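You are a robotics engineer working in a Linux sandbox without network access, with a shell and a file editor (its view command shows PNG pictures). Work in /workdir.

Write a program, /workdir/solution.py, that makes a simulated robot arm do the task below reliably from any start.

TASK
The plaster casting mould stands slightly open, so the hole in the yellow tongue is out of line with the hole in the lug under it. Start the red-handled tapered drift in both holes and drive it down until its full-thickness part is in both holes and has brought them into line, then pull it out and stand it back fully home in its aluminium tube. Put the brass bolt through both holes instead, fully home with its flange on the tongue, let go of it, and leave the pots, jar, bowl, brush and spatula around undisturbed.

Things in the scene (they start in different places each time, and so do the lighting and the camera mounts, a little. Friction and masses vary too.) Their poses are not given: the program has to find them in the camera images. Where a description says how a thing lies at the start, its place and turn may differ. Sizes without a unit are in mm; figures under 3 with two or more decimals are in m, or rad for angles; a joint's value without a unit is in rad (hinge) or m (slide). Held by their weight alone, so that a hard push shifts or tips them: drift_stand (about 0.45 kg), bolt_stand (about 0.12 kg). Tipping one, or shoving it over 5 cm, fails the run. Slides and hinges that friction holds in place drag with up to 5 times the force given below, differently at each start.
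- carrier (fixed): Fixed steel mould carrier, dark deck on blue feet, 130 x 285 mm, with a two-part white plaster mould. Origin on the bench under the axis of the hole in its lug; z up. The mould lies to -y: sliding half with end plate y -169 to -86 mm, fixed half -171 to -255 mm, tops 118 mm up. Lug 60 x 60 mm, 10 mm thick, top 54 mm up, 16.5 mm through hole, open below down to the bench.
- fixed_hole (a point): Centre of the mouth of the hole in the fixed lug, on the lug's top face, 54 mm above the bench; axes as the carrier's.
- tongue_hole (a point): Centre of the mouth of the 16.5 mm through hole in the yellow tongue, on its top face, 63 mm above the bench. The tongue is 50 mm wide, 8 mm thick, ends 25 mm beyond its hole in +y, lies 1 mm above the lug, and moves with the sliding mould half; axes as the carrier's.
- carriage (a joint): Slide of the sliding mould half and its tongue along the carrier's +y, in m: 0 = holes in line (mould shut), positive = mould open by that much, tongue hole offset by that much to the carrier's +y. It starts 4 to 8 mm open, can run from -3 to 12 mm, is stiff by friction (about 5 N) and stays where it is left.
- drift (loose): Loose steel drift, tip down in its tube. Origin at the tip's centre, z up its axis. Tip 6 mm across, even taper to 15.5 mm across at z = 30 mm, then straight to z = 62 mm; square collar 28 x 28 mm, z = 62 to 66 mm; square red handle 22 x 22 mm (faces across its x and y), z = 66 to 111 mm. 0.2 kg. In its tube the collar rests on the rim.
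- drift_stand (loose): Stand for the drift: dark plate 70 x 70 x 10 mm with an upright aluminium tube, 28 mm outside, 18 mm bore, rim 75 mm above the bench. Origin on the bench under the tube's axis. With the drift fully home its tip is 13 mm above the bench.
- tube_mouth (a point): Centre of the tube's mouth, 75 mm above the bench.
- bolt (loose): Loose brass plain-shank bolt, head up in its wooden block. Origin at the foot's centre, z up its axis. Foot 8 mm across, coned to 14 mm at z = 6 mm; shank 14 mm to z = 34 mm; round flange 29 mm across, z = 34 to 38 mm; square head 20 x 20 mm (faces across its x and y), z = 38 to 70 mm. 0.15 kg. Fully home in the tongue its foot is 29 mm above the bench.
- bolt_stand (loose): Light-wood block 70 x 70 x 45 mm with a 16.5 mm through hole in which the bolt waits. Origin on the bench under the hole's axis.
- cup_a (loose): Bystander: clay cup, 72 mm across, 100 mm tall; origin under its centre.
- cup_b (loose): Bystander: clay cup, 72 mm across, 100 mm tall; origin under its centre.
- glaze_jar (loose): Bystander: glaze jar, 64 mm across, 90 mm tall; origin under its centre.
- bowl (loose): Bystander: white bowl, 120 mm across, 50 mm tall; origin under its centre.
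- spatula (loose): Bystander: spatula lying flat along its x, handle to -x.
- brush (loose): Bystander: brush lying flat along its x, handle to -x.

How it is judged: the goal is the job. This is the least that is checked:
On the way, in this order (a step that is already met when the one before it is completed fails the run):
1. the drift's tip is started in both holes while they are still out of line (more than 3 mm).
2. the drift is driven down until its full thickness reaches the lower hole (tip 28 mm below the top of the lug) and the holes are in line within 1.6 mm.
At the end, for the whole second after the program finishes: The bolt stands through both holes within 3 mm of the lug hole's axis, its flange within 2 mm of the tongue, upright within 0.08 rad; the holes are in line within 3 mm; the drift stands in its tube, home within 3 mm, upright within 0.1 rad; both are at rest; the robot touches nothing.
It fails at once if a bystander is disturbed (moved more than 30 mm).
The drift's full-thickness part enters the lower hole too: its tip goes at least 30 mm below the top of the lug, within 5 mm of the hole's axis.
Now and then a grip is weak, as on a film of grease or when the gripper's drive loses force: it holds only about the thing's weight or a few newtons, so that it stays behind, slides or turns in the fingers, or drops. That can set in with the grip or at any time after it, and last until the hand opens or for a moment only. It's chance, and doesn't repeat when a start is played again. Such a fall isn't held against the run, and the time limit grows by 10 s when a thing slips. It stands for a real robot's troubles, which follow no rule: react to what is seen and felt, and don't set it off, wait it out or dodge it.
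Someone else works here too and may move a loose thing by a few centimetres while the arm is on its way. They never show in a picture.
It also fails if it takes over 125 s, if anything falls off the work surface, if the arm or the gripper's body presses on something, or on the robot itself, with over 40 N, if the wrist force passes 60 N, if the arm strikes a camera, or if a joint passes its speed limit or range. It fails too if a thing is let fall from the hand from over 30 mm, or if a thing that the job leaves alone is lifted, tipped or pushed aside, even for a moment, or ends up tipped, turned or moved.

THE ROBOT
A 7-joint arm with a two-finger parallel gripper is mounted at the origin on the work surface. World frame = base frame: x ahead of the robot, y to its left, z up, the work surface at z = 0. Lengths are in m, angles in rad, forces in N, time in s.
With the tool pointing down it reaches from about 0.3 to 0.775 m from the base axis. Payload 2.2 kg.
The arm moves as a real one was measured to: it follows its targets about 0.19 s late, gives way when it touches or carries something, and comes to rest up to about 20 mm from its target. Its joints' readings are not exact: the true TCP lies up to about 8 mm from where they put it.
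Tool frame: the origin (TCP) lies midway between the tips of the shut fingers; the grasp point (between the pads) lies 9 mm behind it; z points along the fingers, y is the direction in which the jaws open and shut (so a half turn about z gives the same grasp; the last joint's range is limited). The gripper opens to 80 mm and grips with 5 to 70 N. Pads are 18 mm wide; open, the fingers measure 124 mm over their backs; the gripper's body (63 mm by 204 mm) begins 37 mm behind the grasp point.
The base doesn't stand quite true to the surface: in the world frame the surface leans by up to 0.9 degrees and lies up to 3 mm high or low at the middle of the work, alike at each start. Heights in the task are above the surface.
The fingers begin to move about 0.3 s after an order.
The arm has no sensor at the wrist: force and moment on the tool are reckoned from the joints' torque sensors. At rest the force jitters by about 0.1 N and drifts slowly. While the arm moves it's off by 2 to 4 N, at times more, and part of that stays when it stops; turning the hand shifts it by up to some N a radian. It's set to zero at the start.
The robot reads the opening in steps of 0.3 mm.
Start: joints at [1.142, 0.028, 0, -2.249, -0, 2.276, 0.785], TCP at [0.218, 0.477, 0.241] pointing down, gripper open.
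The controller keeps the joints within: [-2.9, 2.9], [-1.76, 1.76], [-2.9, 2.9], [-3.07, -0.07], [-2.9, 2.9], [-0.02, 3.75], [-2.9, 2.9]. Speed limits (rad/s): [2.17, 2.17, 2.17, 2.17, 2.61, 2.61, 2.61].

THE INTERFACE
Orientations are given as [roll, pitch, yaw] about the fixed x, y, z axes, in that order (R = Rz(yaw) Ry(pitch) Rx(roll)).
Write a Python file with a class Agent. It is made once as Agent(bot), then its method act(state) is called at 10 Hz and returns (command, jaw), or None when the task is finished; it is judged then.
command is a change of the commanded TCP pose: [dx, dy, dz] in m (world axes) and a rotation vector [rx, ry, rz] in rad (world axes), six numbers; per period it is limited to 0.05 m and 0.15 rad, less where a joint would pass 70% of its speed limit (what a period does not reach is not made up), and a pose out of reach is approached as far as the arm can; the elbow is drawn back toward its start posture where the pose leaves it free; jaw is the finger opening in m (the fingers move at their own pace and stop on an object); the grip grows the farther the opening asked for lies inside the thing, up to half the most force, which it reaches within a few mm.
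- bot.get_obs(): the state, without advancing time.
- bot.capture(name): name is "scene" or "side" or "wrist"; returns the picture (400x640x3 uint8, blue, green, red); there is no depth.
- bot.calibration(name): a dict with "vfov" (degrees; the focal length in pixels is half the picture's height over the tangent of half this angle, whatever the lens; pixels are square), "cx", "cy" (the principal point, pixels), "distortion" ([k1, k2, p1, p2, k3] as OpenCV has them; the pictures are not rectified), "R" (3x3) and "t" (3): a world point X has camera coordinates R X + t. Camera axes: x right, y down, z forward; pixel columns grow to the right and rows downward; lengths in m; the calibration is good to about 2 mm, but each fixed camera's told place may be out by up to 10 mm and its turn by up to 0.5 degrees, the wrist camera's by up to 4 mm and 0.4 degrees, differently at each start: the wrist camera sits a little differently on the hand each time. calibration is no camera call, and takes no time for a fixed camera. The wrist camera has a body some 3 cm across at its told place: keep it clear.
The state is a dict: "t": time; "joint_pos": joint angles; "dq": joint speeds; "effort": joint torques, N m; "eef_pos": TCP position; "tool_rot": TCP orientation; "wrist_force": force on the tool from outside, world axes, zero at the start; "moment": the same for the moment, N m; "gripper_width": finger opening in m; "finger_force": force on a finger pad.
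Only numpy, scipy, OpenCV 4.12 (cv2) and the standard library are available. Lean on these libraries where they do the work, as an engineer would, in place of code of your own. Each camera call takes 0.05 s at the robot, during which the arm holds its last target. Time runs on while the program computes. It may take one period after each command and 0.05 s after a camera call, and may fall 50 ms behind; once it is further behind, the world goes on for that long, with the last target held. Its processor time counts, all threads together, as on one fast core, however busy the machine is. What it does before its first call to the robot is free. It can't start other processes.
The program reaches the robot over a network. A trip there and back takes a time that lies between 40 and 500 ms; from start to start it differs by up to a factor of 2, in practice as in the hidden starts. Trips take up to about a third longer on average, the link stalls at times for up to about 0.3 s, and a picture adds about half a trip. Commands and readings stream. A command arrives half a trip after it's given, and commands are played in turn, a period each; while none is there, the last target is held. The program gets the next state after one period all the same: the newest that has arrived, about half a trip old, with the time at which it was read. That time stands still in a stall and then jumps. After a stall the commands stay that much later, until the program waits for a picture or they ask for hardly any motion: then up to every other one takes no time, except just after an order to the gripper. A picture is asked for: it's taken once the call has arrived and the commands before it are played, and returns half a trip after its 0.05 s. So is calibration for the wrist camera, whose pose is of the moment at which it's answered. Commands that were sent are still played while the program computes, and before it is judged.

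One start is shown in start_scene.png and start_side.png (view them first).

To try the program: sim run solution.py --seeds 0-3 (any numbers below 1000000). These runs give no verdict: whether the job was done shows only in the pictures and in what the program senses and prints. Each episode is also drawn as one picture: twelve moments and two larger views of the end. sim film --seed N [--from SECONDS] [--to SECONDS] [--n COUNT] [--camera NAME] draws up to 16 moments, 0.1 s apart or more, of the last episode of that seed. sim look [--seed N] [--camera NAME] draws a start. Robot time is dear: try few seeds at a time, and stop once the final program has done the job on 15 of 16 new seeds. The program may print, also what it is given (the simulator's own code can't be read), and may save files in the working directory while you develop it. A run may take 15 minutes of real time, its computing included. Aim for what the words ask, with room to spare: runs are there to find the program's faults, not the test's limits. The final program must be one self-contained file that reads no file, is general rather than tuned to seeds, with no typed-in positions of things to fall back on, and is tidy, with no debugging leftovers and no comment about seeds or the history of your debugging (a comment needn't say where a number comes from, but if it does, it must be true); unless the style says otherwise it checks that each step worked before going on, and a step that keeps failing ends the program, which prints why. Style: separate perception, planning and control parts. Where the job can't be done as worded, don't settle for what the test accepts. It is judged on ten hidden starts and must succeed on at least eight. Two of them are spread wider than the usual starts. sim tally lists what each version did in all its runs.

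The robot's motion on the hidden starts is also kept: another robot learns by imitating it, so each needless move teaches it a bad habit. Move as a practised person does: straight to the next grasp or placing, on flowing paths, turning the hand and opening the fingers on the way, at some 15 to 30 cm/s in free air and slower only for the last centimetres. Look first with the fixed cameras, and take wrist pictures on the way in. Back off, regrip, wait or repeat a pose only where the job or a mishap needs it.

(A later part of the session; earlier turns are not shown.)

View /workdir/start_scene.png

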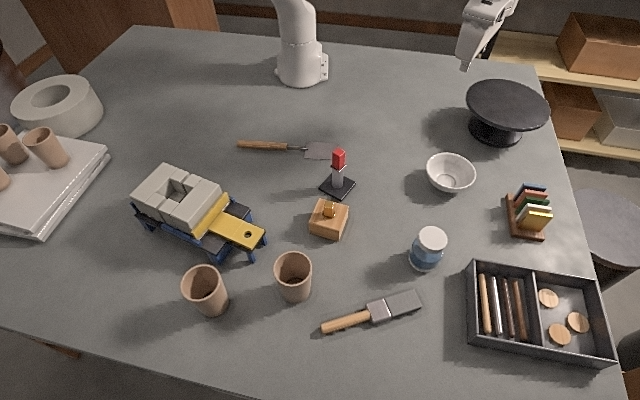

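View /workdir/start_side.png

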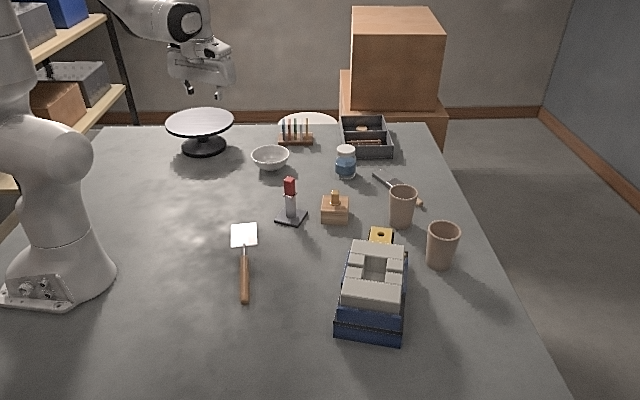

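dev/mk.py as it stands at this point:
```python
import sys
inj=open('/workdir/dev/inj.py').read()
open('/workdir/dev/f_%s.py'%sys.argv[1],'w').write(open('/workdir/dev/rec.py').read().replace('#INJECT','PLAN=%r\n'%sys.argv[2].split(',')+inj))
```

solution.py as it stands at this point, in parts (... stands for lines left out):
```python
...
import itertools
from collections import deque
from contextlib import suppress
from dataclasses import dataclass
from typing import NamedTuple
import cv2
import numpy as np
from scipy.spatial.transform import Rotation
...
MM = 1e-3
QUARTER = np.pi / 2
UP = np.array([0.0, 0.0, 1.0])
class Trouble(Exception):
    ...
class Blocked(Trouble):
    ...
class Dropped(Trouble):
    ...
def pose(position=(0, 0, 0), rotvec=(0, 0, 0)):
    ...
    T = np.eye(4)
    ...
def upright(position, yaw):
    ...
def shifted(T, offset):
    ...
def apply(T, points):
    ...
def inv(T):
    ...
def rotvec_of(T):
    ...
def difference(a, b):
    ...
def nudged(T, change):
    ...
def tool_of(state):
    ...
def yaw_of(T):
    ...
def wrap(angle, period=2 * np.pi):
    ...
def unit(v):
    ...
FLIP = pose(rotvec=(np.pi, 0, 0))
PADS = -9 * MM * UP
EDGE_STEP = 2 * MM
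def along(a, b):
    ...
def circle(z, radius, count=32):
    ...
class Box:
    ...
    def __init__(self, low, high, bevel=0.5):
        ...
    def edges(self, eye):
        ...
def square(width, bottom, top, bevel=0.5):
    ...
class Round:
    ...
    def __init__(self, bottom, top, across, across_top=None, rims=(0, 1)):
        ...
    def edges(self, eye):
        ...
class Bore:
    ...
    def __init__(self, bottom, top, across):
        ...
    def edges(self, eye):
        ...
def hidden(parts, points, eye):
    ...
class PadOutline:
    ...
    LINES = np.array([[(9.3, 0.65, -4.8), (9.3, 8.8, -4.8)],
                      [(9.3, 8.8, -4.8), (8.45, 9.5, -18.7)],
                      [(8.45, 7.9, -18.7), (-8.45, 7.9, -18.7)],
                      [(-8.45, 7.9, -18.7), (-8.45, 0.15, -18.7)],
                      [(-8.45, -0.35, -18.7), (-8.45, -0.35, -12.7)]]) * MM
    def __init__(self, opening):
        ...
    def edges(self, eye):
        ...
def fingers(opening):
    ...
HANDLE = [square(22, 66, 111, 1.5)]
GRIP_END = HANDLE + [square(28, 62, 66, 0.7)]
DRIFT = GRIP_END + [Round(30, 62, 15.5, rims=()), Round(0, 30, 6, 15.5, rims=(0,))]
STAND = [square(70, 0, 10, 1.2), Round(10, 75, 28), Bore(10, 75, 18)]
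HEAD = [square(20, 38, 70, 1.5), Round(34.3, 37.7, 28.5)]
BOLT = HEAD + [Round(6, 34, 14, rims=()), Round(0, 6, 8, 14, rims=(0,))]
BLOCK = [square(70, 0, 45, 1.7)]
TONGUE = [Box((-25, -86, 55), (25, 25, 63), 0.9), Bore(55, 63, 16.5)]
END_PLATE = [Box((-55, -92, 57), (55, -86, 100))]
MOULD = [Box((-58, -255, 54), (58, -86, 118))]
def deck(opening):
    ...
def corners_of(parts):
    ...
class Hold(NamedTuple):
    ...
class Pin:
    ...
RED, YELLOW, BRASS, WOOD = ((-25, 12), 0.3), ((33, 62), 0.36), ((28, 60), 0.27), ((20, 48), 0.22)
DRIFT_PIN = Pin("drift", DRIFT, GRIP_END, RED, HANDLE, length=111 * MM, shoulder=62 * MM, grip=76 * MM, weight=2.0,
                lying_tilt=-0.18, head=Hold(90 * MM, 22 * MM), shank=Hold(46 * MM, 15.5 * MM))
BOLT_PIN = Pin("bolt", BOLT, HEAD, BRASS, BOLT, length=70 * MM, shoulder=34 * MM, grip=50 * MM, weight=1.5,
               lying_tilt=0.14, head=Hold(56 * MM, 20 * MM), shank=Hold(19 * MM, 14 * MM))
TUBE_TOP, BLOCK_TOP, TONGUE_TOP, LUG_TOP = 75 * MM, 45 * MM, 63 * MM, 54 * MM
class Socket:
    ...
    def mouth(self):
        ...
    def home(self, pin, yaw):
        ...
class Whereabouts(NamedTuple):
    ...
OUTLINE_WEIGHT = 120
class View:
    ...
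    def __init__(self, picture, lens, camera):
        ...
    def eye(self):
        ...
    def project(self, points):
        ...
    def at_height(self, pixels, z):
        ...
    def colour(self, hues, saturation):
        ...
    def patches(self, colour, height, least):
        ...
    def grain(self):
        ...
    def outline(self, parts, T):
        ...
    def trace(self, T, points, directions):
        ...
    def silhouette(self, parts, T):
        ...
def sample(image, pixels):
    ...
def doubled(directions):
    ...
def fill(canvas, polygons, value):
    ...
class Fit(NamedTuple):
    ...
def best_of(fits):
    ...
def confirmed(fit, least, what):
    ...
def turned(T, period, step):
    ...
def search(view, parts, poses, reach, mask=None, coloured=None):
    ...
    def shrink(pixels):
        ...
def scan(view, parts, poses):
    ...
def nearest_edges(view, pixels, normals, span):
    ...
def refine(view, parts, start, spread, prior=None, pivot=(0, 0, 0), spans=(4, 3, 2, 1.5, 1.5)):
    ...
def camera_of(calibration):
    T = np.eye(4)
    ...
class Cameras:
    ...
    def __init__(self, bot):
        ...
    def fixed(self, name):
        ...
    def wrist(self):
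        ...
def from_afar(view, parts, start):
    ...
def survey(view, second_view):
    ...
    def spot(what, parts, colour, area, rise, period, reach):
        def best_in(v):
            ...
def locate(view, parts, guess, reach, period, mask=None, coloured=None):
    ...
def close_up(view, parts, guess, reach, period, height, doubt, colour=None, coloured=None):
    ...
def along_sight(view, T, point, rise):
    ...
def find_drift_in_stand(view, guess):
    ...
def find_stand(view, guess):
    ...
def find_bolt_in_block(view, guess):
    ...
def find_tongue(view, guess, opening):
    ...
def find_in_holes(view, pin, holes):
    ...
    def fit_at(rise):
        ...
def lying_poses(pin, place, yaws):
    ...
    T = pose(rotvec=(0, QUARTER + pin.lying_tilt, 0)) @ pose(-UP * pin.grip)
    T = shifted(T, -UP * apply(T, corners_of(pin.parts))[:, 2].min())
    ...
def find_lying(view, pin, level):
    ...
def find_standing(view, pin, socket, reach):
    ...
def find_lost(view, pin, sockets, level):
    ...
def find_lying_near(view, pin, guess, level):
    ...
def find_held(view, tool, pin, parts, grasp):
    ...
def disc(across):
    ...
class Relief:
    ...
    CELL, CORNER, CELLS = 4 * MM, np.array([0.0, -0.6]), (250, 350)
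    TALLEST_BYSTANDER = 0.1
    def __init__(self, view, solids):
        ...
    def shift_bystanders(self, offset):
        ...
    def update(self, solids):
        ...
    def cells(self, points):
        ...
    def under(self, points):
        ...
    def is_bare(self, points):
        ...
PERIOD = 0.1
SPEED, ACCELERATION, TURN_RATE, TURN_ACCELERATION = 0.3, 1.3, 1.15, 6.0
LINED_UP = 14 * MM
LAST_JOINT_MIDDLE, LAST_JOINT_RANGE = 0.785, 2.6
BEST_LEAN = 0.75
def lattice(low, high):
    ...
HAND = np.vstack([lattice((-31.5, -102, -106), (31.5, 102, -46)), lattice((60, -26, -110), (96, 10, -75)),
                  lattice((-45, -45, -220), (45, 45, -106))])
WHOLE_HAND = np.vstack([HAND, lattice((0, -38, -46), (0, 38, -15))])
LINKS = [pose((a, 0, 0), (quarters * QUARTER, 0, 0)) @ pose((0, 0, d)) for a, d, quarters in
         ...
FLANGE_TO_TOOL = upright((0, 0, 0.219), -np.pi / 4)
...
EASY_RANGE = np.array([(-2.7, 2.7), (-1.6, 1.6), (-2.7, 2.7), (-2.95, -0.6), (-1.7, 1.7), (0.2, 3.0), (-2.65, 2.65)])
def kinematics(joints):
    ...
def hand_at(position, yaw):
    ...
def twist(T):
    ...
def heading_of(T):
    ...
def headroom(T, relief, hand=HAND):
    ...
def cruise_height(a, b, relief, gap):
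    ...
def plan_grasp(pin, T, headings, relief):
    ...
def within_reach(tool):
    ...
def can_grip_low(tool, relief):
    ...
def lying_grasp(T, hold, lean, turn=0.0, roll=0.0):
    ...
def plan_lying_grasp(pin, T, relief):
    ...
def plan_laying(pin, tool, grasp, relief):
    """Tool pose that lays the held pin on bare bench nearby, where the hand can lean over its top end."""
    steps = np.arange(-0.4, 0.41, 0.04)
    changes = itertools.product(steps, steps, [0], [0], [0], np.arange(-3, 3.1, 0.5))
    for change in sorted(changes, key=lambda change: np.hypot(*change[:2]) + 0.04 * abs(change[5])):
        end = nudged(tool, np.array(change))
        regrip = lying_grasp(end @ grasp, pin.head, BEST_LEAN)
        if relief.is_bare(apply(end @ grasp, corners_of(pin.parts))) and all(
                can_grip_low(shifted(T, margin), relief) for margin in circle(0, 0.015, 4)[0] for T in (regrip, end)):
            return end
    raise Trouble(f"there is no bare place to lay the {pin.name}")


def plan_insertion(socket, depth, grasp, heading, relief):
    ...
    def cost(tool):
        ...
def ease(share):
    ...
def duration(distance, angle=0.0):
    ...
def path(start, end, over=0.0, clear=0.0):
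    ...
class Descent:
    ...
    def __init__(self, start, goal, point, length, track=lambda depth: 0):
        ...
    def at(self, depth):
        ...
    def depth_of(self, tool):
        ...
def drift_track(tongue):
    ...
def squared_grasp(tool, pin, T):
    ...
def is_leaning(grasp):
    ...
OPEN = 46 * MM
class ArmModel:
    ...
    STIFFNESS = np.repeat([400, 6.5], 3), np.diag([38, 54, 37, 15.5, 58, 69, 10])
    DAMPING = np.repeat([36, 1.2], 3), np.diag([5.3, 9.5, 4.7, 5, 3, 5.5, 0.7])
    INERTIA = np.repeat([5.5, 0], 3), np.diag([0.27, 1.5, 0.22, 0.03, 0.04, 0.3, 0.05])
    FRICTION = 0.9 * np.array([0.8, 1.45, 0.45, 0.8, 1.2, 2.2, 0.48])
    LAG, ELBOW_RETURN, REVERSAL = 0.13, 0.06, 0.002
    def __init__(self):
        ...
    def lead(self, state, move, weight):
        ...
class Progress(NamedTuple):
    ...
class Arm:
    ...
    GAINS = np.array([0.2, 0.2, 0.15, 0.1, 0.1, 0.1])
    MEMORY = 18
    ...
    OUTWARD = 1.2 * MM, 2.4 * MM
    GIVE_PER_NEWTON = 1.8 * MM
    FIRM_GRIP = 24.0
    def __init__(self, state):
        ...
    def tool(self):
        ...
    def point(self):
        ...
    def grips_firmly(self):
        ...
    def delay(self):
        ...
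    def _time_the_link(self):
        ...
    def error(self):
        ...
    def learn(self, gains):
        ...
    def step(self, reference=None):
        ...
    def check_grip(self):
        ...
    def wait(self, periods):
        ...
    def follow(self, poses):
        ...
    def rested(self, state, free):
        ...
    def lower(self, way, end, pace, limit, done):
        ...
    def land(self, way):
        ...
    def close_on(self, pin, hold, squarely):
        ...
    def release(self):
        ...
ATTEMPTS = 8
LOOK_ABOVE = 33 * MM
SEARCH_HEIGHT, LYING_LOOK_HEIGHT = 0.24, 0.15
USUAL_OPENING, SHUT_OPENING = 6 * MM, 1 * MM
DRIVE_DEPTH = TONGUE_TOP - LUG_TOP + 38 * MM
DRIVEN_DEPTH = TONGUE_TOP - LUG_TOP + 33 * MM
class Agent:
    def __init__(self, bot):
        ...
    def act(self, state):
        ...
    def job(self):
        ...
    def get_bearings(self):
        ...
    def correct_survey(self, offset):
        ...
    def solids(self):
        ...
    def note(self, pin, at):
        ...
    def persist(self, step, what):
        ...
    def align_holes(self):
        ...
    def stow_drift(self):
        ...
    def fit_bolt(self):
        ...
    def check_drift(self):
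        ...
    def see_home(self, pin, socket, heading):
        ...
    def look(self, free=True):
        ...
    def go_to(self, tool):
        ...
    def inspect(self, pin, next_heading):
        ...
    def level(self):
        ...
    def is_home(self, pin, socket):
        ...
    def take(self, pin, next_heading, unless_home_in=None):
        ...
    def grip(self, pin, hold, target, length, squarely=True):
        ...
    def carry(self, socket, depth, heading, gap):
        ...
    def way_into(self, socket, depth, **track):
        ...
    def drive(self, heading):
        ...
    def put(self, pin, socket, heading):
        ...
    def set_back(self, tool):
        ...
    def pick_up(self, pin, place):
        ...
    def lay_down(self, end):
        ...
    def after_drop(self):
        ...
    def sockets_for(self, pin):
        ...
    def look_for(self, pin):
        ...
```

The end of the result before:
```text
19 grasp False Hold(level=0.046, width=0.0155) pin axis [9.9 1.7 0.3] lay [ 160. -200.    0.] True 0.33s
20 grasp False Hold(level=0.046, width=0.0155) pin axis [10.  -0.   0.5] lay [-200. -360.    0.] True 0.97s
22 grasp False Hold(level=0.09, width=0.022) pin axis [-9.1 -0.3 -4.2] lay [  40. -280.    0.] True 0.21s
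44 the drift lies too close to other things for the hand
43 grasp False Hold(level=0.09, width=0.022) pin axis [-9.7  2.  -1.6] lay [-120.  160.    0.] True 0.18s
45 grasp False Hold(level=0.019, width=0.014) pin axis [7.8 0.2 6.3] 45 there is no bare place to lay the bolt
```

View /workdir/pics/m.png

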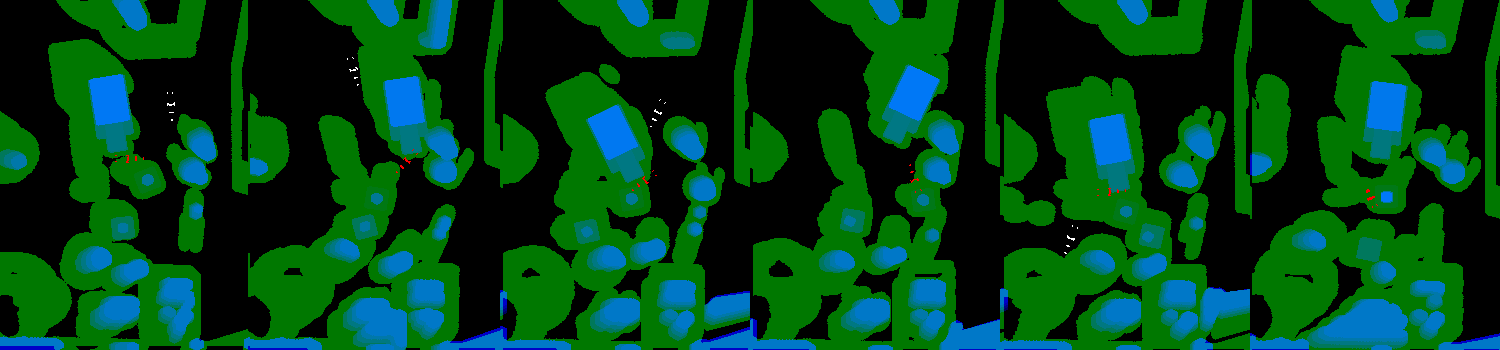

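```bash
cd /workdir && python3 - <<'E'
p='dev/b.py'; s=open(p).read()
s=s.replace('''    """Tool pose that lays the held pin on bare bench nearby, where the hand can lean over its top end."""''','''    """Tool pose that lays the held pin on bare bench nearby, if possible where the hand can lean over it."""''')
s=s.replace('''    for change in sorted(changes, key=lambda change: np.hypot(*change[:2]) + 0.04 * abs(change[5])):
''','''    changes = sorted(changes, key=lambda change: np.hypot(*change[:2]) + 0.04 * abs(change[5]))
    for lean, change in itertools.product((BEST_LEAN, 0), changes):
''').replace("pin.head, BEST_LEAN)\n","pin.head, lean)\n")
open(p,'w').write(s)
E
cat dev/[abcd].py > solution.py; python3 dev/tg3.py | tail -1;  python3 dev/mk.py b ok,drop11,ok,ok,ok; python3 dev/mk.py c ok,ok,drop7,ok,ok
(sim run dev/f_b.py --seeds 32 > /tmp/a.log 2>&1; sim run dev/f_c.py --seeds 34-35 > /tmp/b.log 2>&1); cat /tmp/a.log /tmp/b.log | grep -v "  0.0 \|grasp" | cut -c1-150
```

```text
45 grasp False Hold(level=0.019, width=0.014) pin axis [7.8 0.2 6.3] lay [-80.  80.   0.] False 1.42s
seed 32: ran (77.38 s, 5.66 s of it while the program computed)
  peaks (forces smoothed over 0.04 s; joint_speed as a share of its limit): {'wrist_N': 14.78, 'joint_speed': 0.57}
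  printed:
    /workdir/data/r_047.pk
      3.5 drift 0.92 [503.  244.3  15.5] -0.02
      5.5 lowered [35.  18.7  0.7  0. ] delay 5
      6.4 CARRY drift ok
      8.3 drift in the hand 0.91 [473.9 132.9 100.4] -0.20
      8.3 tongue 0.81 [471.6 128.8  -1.9] -0.19
      12.4 lowered [51.4 43.2  5.4  0. ] delay 6
      12.6 drift in the hand 0.84 [470.2 124.5  11.7] -0.18
      12.6 CARRY drift drop11
      14.8 drift in the hand 0.27 [475.8 251.6 135.1] -0.18
    Trying again: cannot make out the drift in the hand (match 0.27).
      14.8 CARRY drift ok
    Trying again: the drift slipped out of the fingers.
      17.0 drift 0.36 [472.8 188.7  15.6] 0.49
    Trying again: cannot make out the drift (match 0.36).
      18.7 tongue 0.82 [471.  123.5  -1.4] -0.19
      20.6 fallen drift 0.68 [509.4 195.4   4.6] -2.84
    Trying again: the drift lies too close to other things for the hand.
      21.7 fallen drift 0.67 [509.4 195.4   4.5] -2.88
      25.8 lowered [25.  -1.7 -0.6  0. ] delay 6
      32.0 lowered [19.7 12.   3.4  0.2] delay 8
    Trying again: the drift had to be laid clear of other things first.
      34.0 fallen drift 0.73 [688.1 -26.6   4. ] -1.82
      38.4 lowered [25.  -2.1 -0.1  0. ] delay 8
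      39.3 CARRY drift ok
    Trying again: the drift slipped out of the fingers.
      42.7 tongue 0.90 [468.  120.5  -5. ] -0.20
      44.6 fallen drift 0.80 [693.4 -28.1  -0.3] -1.85
      48.8 lowered [25.  -1.3  0.3  0. ] delay 6
      49.7 CARRY drift ok
      53.7 drift in the hand 0.83 [502.6 251.1 115.3] 1.27
      53.7 drift's stand 0.75 [508.2 240.8   0.5] 0.26
    Trying again: blocked at a depth of 0 mm by 16 N.
      57.3 CARRY drift ok
      58.2 drift in the hand 0.83 [510.9 241.4 120.1] 1.28
      58.2 drift's stand 0.75 [507.8 243.    0.7] 0.26
      62.1 lowered [67.2 60.3  3.5  0.2] delay 5
      65.5 bolt's block 0.87 [604.6 341.    3.9] 0.21
      65.5 bolt 0.78 [603.9 341.5  14.9] 0.55
      67.0 lowered [20.  -2.3 -0.3  0. ] delay 6
      67.9 CARRY bolt ok
      70.2 bolt in the hand 0.78 [468.4 120.1  82.3] 1.37
      70.2 tongue 0.93 [470.6 124.4   0.7] -0.19
      73.4 lowered [38.3 34.   3.   0.2] delay 6
      74.8 bolt 0.77 [470.2 123.3  31.1] -0.19
    Done: the bolt is home and the drift is back in its tube.
seed 32 drawn, picture: /workdir/pics/film_68_32.png
1 run
seed 34: ran (69.63 s, 3.18 s of it while the program computed)
  peaks (forces smoothed over 0.04 s; joint_speed as a share of its limit): {'wrist_N': 6.18, 'joint_speed': 0.46}
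  printed:
    /workdir/data/r_048.pk
      4.1 drift 0.79 [543.7 185.1  13.7] -0.31
      6.0 lowered [35.  15.7  1.7  0. ] delay 6
      6.9 CARRY drift ok
      9.5 drift in the hand 0.91 [524.    1.6 101. ] 0.16
      9.5 tongue 0.88 [517.2  -0.2  -1. ] 0.14
      13.6 lowered [47.  44.2  1.8  0. ] delay 6
      13.7 drift in the hand 0.92 [517.3  -5.   16.4] 0.17
      13.7 CARRY drift ok
      16.2 drift in the hand 0.93 [544.6 186.6 116.3] 0.16
      16.2 drift's stand 0.70 [544.4 185.2   0.9] 0.01
      20.2 lowered [66.  61.4  3.   0.2] delay 6
      23.4 bolt's block 0.91 [474.7 395.3   1.2] 0.21
      23.4 bolt 0.69 [474.5 395.8  12.2] 0.16
      25.1 lowered [20.  -2.7  0.1  0. ] delay 6
      26.2 CARRY bolt drop7
    Trying again: the bolt slipped out of the fingers.
      29.7 tongue 0.96 [521.6  -6.8   0.7] 0.13
      31.8 fallen bolt 0.86 [506.2 174.1  20.8] -1.33
      35.4 lowered [25.  -4.7  0.   0. ] delay 6
      40.5 lowered [19.  10.3  1.5  0.2] delay 6
    Trying again: the bolt had to be laid clear of other things first.
      42.7 fallen bolt 0.83 [768.5 147.2  21.3] -0.72
      51.1 lowered [25.  -5.3  0.4  0. ] delay 6
      52.1 CARRY bolt ok
      60.1 bolt in the hand 0.69 [520.7   1.6  97.5] 1.70
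      60.1 tongue 0.84 [520.4   0.1   2.6] 0.16
      63.8 lowered [38.  35.   1.4  0.2] delay 7
      66.9 bolt 0.85 [520.   -3.3  32.4] 0.12
    Done: the bolt is home and the drift is back in its tube.
seed 35: ran (53.05 s, 2.92 s of it while the program computed)
  peaks (forces smoothed over 0.04 s; joint_speed as a share of its limit): {'wrist_N': 5.76, 'joint_speed': 0.62}
  printed:
    /workdir/data/r_049.pk
      4.8 drift 0.80 [634.4 192.8  11.9] 0.30
      6.9 lowered [35.  10.1 -0.3  0. ] delay 7
      7.9 CARRY drift ok
      10.5 drift in the hand 0.86 [478.1 -43.9 104. ] 0.46
      10.5 tongue 0.86 [472.4 -44.   -2.5] 0.43
      14.8 lowered [47.6 43.   2.9  0. ] delay 7
      14.9 drift in the hand 0.75 [474.9 -45.5  14.6] 0.45
      14.9 CARRY drift ok
      18.0 drift in the hand 0.92 [636.1 194.7 116.1] 0.45
      18.0 drift's stand 0.67 [638.2 192.6   0.1] 0.25
      22.0 lowered [67.5 59.1  4.   0.2] delay 7
      24.9 bolt's block 0.92 [444.5 334.    0.4] 0.31
      24.9 bolt 0.66 [443.5 334.3  11.4] 0.03
      26.6 lowered [20.  -6.2 -0.1  0. ] delay 6
      27.6 CARRY bolt drop7
    Trying again: the bolt slipped out of the fingers.
      31.5 tongue 0.88 [477.7 -48.2  -1.4] 0.42
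      33.7 fallen bolt 0.78 [450.5 235.3  19.6] 1.93
      38.0 lowered [25.  -7.9  0.2  0. ] delay 7
      39.0 CARRY bolt ok
      43.8 bolt in the hand 0.80 [482.  -55.2  90.9] 1.99
      43.8 tongue 0.75 [475.3 -41.    0.5] 0.45
      47.3 lowered [38.  34.   1.   0.2] delay 7
      50.1 bolt 0.78 [476.4 -44.1  30.8] 0.45
    Done: the bolt is home and the drift is back in its tube.
seed 34 drawn, picture: /workdir/pics/film_70_34.png
seed 35 drawn, picture: /workdir/pics/film_70_35.png
2 run
```

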